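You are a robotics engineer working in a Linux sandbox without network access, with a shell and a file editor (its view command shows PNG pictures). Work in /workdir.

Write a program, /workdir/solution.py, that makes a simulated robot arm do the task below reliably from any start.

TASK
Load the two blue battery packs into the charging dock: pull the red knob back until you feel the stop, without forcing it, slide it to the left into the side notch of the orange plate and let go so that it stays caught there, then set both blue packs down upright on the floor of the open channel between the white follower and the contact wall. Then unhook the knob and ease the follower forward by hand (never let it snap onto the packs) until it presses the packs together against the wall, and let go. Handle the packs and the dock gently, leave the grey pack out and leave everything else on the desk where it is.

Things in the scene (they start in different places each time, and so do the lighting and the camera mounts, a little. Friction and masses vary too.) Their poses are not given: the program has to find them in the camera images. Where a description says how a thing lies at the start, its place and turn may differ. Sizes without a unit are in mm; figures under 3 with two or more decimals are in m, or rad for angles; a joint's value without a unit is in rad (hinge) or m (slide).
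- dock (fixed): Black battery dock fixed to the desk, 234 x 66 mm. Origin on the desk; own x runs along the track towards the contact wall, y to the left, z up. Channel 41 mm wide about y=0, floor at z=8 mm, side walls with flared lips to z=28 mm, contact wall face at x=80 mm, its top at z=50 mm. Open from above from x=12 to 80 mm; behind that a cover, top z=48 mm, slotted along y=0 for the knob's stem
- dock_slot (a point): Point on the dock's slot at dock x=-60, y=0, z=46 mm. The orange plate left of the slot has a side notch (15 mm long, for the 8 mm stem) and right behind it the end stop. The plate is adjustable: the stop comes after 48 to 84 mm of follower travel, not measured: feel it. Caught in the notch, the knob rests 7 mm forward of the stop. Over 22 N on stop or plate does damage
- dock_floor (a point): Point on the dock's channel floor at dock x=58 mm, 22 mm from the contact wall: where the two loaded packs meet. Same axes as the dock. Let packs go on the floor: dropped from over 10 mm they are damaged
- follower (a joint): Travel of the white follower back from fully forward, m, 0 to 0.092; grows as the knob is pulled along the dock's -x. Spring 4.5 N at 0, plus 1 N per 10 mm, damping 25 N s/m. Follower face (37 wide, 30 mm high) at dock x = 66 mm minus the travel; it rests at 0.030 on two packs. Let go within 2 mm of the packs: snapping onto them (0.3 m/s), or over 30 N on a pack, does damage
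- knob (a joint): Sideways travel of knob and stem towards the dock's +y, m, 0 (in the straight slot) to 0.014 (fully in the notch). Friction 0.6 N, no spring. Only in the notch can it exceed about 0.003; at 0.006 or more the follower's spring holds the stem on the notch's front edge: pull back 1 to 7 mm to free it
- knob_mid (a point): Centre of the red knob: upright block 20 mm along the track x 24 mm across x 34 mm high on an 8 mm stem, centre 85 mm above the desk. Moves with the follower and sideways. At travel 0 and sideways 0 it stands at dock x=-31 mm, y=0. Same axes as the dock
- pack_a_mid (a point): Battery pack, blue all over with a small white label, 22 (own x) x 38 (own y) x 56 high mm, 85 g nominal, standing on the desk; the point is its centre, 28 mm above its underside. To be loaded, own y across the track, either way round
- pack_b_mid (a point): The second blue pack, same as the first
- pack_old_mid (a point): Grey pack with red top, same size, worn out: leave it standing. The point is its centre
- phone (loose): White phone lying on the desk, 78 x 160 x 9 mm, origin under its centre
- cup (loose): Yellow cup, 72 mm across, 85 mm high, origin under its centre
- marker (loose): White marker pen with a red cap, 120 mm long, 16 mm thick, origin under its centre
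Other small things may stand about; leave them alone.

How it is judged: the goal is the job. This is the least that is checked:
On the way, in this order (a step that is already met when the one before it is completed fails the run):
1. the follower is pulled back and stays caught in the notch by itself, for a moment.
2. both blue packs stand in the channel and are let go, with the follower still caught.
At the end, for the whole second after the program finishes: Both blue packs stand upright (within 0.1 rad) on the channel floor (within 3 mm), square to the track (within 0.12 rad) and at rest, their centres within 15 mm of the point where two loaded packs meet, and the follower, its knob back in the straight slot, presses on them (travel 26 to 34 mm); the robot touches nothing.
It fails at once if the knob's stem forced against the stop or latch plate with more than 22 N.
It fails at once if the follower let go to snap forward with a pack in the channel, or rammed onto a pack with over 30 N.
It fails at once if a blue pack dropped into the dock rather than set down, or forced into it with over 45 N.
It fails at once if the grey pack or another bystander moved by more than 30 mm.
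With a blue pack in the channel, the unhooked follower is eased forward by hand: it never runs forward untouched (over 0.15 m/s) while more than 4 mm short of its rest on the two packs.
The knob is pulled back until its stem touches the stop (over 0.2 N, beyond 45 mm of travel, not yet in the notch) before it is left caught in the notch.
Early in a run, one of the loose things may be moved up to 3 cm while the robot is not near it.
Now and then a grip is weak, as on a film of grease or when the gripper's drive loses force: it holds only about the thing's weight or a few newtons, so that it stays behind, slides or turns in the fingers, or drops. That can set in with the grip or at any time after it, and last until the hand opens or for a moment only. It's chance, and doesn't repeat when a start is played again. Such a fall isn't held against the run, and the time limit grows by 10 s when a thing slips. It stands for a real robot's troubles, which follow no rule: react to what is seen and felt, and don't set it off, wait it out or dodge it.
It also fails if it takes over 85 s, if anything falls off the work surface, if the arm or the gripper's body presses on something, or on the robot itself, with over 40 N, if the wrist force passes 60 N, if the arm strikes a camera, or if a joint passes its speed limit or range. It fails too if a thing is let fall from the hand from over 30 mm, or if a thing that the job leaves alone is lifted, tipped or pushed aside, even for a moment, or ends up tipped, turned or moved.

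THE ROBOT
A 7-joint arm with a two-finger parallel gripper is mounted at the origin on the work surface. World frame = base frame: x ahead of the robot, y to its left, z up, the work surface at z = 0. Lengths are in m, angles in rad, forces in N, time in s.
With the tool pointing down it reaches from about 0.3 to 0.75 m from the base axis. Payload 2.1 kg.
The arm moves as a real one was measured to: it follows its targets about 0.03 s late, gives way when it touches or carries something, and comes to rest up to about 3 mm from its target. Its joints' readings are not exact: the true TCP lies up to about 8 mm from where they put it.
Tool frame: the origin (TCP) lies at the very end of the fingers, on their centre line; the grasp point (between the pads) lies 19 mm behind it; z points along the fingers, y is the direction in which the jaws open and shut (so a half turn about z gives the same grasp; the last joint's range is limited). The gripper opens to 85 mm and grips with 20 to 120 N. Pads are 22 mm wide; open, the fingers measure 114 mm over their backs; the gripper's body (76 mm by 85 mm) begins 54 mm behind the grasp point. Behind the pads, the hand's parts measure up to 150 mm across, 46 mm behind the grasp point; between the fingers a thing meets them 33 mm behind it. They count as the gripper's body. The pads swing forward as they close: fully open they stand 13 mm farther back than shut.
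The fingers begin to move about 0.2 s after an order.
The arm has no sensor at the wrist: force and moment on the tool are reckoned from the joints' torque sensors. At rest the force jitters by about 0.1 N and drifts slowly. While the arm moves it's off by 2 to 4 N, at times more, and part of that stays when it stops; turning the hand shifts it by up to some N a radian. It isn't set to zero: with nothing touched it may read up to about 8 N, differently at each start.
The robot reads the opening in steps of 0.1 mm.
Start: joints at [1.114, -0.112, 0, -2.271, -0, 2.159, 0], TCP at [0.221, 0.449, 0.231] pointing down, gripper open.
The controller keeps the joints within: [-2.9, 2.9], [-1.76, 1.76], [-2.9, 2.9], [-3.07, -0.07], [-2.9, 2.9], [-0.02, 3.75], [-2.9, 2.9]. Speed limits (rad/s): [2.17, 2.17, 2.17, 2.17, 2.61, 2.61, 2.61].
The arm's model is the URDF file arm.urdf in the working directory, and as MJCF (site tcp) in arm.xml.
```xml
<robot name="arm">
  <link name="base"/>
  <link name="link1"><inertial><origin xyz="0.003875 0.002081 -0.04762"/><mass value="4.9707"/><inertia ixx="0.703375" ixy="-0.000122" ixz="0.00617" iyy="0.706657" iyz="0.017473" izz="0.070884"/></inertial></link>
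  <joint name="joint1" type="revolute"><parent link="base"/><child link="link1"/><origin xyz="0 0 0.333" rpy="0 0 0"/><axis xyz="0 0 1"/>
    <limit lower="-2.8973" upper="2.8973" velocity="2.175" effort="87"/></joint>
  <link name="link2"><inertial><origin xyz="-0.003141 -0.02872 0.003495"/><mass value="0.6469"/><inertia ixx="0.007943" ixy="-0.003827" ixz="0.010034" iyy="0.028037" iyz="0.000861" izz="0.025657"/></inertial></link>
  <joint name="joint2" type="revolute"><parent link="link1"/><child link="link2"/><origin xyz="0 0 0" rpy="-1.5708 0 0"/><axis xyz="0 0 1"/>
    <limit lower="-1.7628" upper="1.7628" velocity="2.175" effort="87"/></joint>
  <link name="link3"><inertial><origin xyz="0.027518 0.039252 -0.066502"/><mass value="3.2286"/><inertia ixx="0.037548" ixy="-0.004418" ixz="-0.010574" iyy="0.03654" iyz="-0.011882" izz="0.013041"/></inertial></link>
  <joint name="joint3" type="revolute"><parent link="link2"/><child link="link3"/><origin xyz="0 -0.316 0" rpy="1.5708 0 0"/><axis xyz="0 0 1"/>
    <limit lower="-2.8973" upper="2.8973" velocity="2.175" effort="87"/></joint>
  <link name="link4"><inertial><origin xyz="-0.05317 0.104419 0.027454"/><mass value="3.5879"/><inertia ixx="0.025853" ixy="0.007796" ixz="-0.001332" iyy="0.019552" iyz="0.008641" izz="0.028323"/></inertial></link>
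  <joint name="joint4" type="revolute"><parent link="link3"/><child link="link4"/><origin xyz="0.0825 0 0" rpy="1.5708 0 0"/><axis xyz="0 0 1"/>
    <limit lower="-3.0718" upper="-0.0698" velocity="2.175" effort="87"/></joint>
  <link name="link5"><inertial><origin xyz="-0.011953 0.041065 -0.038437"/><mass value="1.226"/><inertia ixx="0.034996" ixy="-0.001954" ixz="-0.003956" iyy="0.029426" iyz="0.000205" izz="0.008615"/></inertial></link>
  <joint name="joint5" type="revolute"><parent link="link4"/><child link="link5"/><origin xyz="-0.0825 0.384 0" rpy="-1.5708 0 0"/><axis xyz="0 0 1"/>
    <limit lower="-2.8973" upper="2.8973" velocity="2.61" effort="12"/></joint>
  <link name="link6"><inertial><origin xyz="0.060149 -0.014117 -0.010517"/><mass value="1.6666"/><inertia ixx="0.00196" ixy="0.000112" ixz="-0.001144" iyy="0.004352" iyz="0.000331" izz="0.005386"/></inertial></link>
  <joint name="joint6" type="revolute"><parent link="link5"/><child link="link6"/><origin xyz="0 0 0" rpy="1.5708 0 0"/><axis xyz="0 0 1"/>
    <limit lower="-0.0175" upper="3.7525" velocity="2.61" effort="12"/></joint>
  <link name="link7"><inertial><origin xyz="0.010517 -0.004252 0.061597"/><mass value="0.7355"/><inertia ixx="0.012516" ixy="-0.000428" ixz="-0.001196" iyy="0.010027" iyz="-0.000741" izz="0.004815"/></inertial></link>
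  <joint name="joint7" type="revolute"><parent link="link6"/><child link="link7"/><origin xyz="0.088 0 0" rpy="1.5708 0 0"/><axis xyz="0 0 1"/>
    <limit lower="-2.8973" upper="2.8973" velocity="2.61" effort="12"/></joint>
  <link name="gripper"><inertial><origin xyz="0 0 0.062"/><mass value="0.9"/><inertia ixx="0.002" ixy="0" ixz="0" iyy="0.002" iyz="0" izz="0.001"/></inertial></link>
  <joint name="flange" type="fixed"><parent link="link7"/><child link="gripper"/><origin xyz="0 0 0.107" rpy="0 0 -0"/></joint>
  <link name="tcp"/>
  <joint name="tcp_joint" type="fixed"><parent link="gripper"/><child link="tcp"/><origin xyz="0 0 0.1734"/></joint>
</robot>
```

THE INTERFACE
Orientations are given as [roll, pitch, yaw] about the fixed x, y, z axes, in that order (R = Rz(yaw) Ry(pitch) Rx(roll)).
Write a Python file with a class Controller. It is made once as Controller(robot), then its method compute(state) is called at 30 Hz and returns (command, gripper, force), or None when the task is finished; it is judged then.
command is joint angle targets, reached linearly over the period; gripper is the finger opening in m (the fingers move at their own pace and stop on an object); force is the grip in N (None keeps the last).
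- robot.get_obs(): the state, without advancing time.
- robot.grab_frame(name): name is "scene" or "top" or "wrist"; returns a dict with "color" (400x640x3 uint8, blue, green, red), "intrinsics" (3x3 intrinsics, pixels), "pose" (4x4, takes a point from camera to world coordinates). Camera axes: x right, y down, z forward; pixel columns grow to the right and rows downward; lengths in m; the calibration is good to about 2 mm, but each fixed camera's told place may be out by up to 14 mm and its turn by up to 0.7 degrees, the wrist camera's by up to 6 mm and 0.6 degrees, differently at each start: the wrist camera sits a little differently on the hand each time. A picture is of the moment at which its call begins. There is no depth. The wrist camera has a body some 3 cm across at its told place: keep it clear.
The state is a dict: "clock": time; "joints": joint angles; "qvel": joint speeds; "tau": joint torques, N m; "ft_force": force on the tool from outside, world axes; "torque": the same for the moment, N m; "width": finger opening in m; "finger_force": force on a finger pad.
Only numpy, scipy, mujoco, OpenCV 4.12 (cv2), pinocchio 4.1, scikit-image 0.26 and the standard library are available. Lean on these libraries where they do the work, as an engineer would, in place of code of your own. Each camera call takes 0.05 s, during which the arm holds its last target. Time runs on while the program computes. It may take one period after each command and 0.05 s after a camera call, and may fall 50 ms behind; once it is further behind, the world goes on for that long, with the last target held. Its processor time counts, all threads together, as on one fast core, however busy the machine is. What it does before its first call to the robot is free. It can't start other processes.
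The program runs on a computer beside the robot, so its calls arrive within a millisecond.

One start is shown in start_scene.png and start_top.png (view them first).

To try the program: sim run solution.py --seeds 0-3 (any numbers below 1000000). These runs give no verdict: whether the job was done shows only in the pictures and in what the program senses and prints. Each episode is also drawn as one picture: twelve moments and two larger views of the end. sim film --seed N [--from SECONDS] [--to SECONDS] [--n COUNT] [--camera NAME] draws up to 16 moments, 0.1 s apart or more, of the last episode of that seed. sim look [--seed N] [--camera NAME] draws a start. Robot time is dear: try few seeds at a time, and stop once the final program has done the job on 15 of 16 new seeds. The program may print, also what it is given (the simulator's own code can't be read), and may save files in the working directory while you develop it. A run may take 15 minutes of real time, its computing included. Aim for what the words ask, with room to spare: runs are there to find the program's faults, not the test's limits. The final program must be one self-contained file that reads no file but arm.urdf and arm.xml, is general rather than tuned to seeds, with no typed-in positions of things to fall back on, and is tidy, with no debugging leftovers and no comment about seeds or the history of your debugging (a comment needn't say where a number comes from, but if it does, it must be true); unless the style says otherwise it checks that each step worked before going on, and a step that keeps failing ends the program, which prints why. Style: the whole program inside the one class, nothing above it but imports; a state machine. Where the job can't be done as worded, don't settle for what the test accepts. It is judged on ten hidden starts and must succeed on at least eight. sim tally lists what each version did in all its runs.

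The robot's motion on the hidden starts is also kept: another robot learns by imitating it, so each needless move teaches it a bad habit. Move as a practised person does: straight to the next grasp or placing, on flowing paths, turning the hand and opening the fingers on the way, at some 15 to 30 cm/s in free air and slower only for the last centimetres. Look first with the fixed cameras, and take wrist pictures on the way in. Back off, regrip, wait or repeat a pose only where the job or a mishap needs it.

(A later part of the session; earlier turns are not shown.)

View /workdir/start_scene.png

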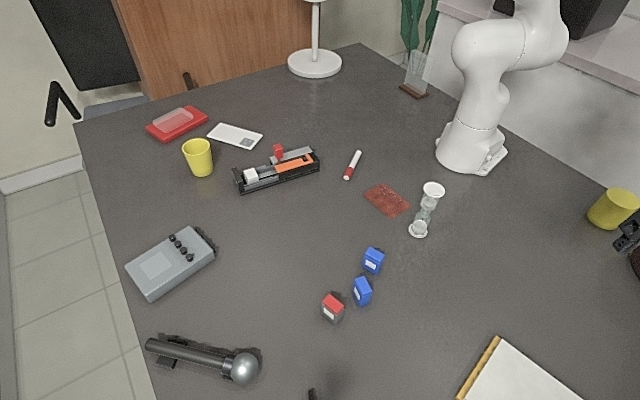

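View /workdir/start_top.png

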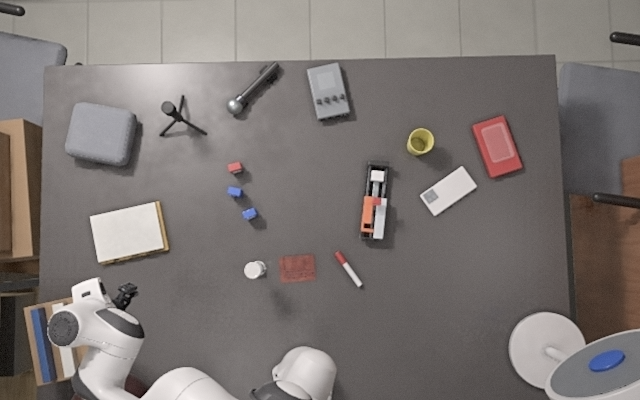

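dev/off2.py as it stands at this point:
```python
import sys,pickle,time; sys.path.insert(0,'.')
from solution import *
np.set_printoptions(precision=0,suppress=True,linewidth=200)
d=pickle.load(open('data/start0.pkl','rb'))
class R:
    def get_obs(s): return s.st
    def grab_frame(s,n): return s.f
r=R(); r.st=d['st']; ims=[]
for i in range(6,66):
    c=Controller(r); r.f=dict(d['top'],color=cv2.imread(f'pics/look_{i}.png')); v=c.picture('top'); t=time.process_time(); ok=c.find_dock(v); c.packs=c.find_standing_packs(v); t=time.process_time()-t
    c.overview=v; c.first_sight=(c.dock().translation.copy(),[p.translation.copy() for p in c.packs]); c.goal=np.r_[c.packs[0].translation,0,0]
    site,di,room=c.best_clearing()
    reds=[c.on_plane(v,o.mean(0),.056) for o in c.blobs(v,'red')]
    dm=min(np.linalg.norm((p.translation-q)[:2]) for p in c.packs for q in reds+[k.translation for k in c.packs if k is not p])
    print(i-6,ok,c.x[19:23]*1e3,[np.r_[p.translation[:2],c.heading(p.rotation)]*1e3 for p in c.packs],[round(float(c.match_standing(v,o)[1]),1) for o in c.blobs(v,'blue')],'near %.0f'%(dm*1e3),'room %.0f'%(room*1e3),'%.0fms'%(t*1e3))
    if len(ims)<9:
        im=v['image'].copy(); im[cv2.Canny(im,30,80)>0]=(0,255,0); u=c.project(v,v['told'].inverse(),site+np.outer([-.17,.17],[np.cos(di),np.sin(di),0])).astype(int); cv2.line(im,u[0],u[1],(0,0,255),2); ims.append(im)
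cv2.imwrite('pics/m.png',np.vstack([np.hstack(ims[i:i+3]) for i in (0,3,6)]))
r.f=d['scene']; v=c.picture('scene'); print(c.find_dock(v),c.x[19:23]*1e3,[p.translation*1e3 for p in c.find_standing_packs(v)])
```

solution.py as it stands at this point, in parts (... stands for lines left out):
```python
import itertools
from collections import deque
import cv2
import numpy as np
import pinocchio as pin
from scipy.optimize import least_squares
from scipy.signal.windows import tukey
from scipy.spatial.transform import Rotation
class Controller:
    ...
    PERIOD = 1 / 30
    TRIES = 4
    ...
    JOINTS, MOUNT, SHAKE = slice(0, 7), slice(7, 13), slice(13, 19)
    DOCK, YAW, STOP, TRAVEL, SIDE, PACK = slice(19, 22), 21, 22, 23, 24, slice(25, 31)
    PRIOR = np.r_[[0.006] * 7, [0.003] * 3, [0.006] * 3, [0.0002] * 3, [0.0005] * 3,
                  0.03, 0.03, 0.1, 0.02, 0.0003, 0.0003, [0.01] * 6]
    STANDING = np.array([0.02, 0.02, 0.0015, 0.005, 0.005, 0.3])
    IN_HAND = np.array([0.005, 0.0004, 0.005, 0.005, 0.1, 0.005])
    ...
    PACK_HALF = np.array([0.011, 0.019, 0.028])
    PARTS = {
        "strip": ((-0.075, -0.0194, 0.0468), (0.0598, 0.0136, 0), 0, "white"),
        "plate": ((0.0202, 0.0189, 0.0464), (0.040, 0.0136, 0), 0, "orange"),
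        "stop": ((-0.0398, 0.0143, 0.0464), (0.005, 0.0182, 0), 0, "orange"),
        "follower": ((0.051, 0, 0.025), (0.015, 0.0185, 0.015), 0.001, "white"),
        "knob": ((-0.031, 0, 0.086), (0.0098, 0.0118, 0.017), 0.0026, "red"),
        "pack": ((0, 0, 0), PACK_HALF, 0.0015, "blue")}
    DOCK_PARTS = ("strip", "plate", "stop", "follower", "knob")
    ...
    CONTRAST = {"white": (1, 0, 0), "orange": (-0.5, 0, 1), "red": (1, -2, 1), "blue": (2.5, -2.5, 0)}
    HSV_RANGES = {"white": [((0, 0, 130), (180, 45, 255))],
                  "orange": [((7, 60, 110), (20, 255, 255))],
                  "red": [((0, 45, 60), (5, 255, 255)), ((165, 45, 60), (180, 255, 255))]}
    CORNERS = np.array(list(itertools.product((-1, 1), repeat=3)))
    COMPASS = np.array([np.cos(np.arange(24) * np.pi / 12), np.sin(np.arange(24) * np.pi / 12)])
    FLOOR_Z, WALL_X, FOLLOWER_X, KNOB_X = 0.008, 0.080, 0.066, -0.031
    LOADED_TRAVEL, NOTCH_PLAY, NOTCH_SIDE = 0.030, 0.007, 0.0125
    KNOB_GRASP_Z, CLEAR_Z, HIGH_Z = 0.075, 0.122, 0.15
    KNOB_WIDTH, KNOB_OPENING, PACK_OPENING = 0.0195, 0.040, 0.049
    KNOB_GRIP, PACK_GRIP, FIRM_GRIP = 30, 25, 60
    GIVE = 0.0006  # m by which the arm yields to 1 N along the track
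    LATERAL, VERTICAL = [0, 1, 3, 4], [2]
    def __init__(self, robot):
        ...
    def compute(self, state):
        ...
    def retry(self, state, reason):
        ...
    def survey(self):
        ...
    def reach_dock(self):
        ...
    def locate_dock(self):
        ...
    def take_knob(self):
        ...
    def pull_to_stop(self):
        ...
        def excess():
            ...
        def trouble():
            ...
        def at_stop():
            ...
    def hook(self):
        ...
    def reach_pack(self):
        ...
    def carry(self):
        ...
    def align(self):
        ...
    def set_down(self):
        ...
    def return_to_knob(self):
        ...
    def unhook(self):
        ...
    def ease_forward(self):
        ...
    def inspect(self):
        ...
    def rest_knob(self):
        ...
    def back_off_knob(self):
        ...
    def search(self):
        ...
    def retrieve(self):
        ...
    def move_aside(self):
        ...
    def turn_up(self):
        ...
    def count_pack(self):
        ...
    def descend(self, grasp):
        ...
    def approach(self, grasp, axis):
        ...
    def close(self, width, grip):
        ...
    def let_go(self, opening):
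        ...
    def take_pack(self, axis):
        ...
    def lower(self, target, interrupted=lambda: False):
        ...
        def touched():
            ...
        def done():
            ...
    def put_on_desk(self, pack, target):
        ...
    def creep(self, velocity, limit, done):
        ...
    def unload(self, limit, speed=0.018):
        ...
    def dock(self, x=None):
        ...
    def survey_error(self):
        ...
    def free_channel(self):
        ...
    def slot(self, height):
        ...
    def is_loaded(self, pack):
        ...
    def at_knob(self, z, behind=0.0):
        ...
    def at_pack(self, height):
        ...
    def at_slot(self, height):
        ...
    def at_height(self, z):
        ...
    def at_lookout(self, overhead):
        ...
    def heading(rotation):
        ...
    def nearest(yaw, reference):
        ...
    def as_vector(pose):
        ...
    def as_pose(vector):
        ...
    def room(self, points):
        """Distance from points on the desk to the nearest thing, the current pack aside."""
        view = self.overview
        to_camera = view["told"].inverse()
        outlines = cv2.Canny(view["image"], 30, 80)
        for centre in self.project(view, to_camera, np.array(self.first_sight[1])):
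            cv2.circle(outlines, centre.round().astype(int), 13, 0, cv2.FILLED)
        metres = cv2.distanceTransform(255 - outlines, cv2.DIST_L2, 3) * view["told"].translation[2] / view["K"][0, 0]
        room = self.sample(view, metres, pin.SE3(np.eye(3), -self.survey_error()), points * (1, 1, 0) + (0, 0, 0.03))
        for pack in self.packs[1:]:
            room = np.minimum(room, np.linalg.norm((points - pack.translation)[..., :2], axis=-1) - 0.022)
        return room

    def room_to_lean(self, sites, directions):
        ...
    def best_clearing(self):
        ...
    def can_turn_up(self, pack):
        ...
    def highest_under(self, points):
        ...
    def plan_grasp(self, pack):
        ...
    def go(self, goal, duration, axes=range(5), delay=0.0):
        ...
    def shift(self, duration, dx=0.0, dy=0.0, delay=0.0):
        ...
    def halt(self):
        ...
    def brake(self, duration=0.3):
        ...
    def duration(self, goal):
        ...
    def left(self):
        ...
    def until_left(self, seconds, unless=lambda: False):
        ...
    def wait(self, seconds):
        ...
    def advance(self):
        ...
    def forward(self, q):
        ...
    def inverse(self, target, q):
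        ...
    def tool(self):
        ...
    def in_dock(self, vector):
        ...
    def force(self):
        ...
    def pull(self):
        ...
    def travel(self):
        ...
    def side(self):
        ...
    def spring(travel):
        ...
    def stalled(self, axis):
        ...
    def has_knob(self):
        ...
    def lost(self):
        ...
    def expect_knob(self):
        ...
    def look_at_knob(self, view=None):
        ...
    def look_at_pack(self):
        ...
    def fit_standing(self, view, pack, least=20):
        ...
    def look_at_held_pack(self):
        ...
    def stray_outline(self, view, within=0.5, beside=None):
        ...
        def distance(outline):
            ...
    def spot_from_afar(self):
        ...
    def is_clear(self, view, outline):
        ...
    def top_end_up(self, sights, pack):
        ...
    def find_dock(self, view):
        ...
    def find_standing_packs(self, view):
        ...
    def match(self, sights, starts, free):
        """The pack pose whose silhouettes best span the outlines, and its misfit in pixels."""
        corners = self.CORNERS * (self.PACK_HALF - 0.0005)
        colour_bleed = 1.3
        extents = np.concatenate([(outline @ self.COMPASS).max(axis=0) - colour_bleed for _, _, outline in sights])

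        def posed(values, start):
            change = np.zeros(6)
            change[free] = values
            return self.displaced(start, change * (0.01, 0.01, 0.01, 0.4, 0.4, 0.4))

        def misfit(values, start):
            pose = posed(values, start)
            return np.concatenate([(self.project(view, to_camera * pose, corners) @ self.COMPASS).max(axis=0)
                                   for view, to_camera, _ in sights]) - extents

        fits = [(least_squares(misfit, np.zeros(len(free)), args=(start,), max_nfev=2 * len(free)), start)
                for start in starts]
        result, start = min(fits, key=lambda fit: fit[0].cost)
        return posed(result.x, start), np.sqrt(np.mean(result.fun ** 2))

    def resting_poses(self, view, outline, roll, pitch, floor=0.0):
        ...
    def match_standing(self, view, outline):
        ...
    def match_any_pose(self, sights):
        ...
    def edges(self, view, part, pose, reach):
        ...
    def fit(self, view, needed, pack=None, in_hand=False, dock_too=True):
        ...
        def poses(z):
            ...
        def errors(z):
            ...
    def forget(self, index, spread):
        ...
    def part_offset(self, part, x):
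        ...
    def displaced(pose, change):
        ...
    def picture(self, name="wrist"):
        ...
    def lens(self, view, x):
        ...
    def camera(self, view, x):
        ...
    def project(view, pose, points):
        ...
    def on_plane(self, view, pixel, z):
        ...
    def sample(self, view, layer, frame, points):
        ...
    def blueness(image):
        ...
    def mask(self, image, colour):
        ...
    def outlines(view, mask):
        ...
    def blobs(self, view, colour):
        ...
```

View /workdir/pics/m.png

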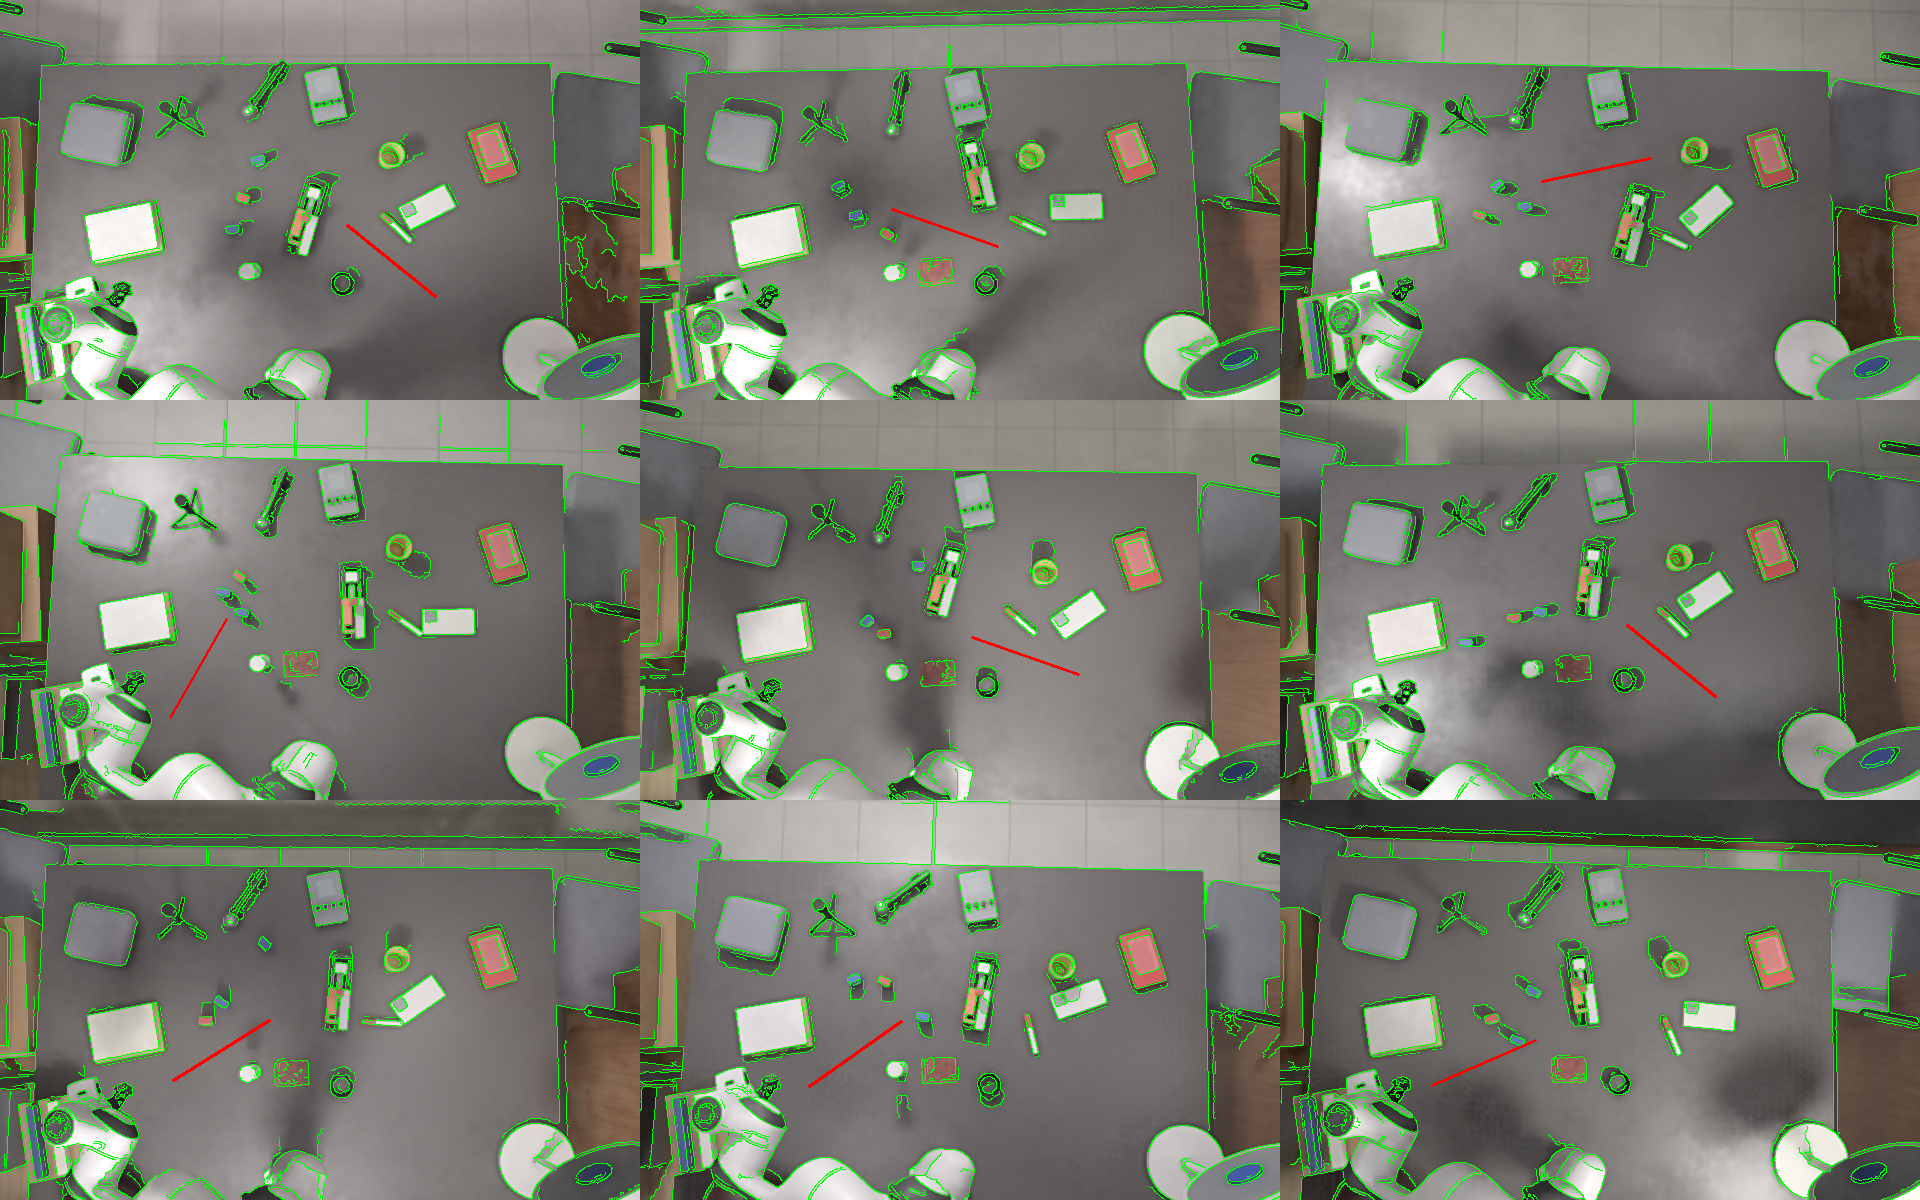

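```bash
cd /workdir; sed -i 's/        colour_bleed = 1.3/        colour_bleed = 1.3 if "mount" in sights[0][0] else 2.8/; s/cv2.Canny(view\["image"\], 30, 80)/cv2.Canny(view["image"], 60, 120)/' solution.py; sed -i 's/Canny(im,30,80)/Canny(im,60,120)/' dev/off2.py; python dev/off2.py | cut -c1-170 | awk 'NR%4==1 || NR==11|| NR==22|| NR==45'; python -c "
import cv2,numpy as np
cv2.imwrite('pics/m2.png',np.hstack([cv2.resize(cv2.imread(f'pics/look_{i+6}.png')[150:270,170:290],None,fx=4,fy=4,interpolation=cv2.INTER_CUBIC) for i in (59,3,4,6)]))"
```

View /workdir/pics/m2.png

View /workdir/pics/m.png

```text
Traceback (most recent call last):
  File "/workdir/dev/off2.py", line 11, in <module>
    c.overview=v; c.first_sight=(c.dock().translation.copy(),[p.translation.copy() for p in c.packs]); c.goal=np.r_[c.packs[0].translation,0,0]
                                                                                                                    ~~~~~~~^^^
IndexError: list index out of range
```

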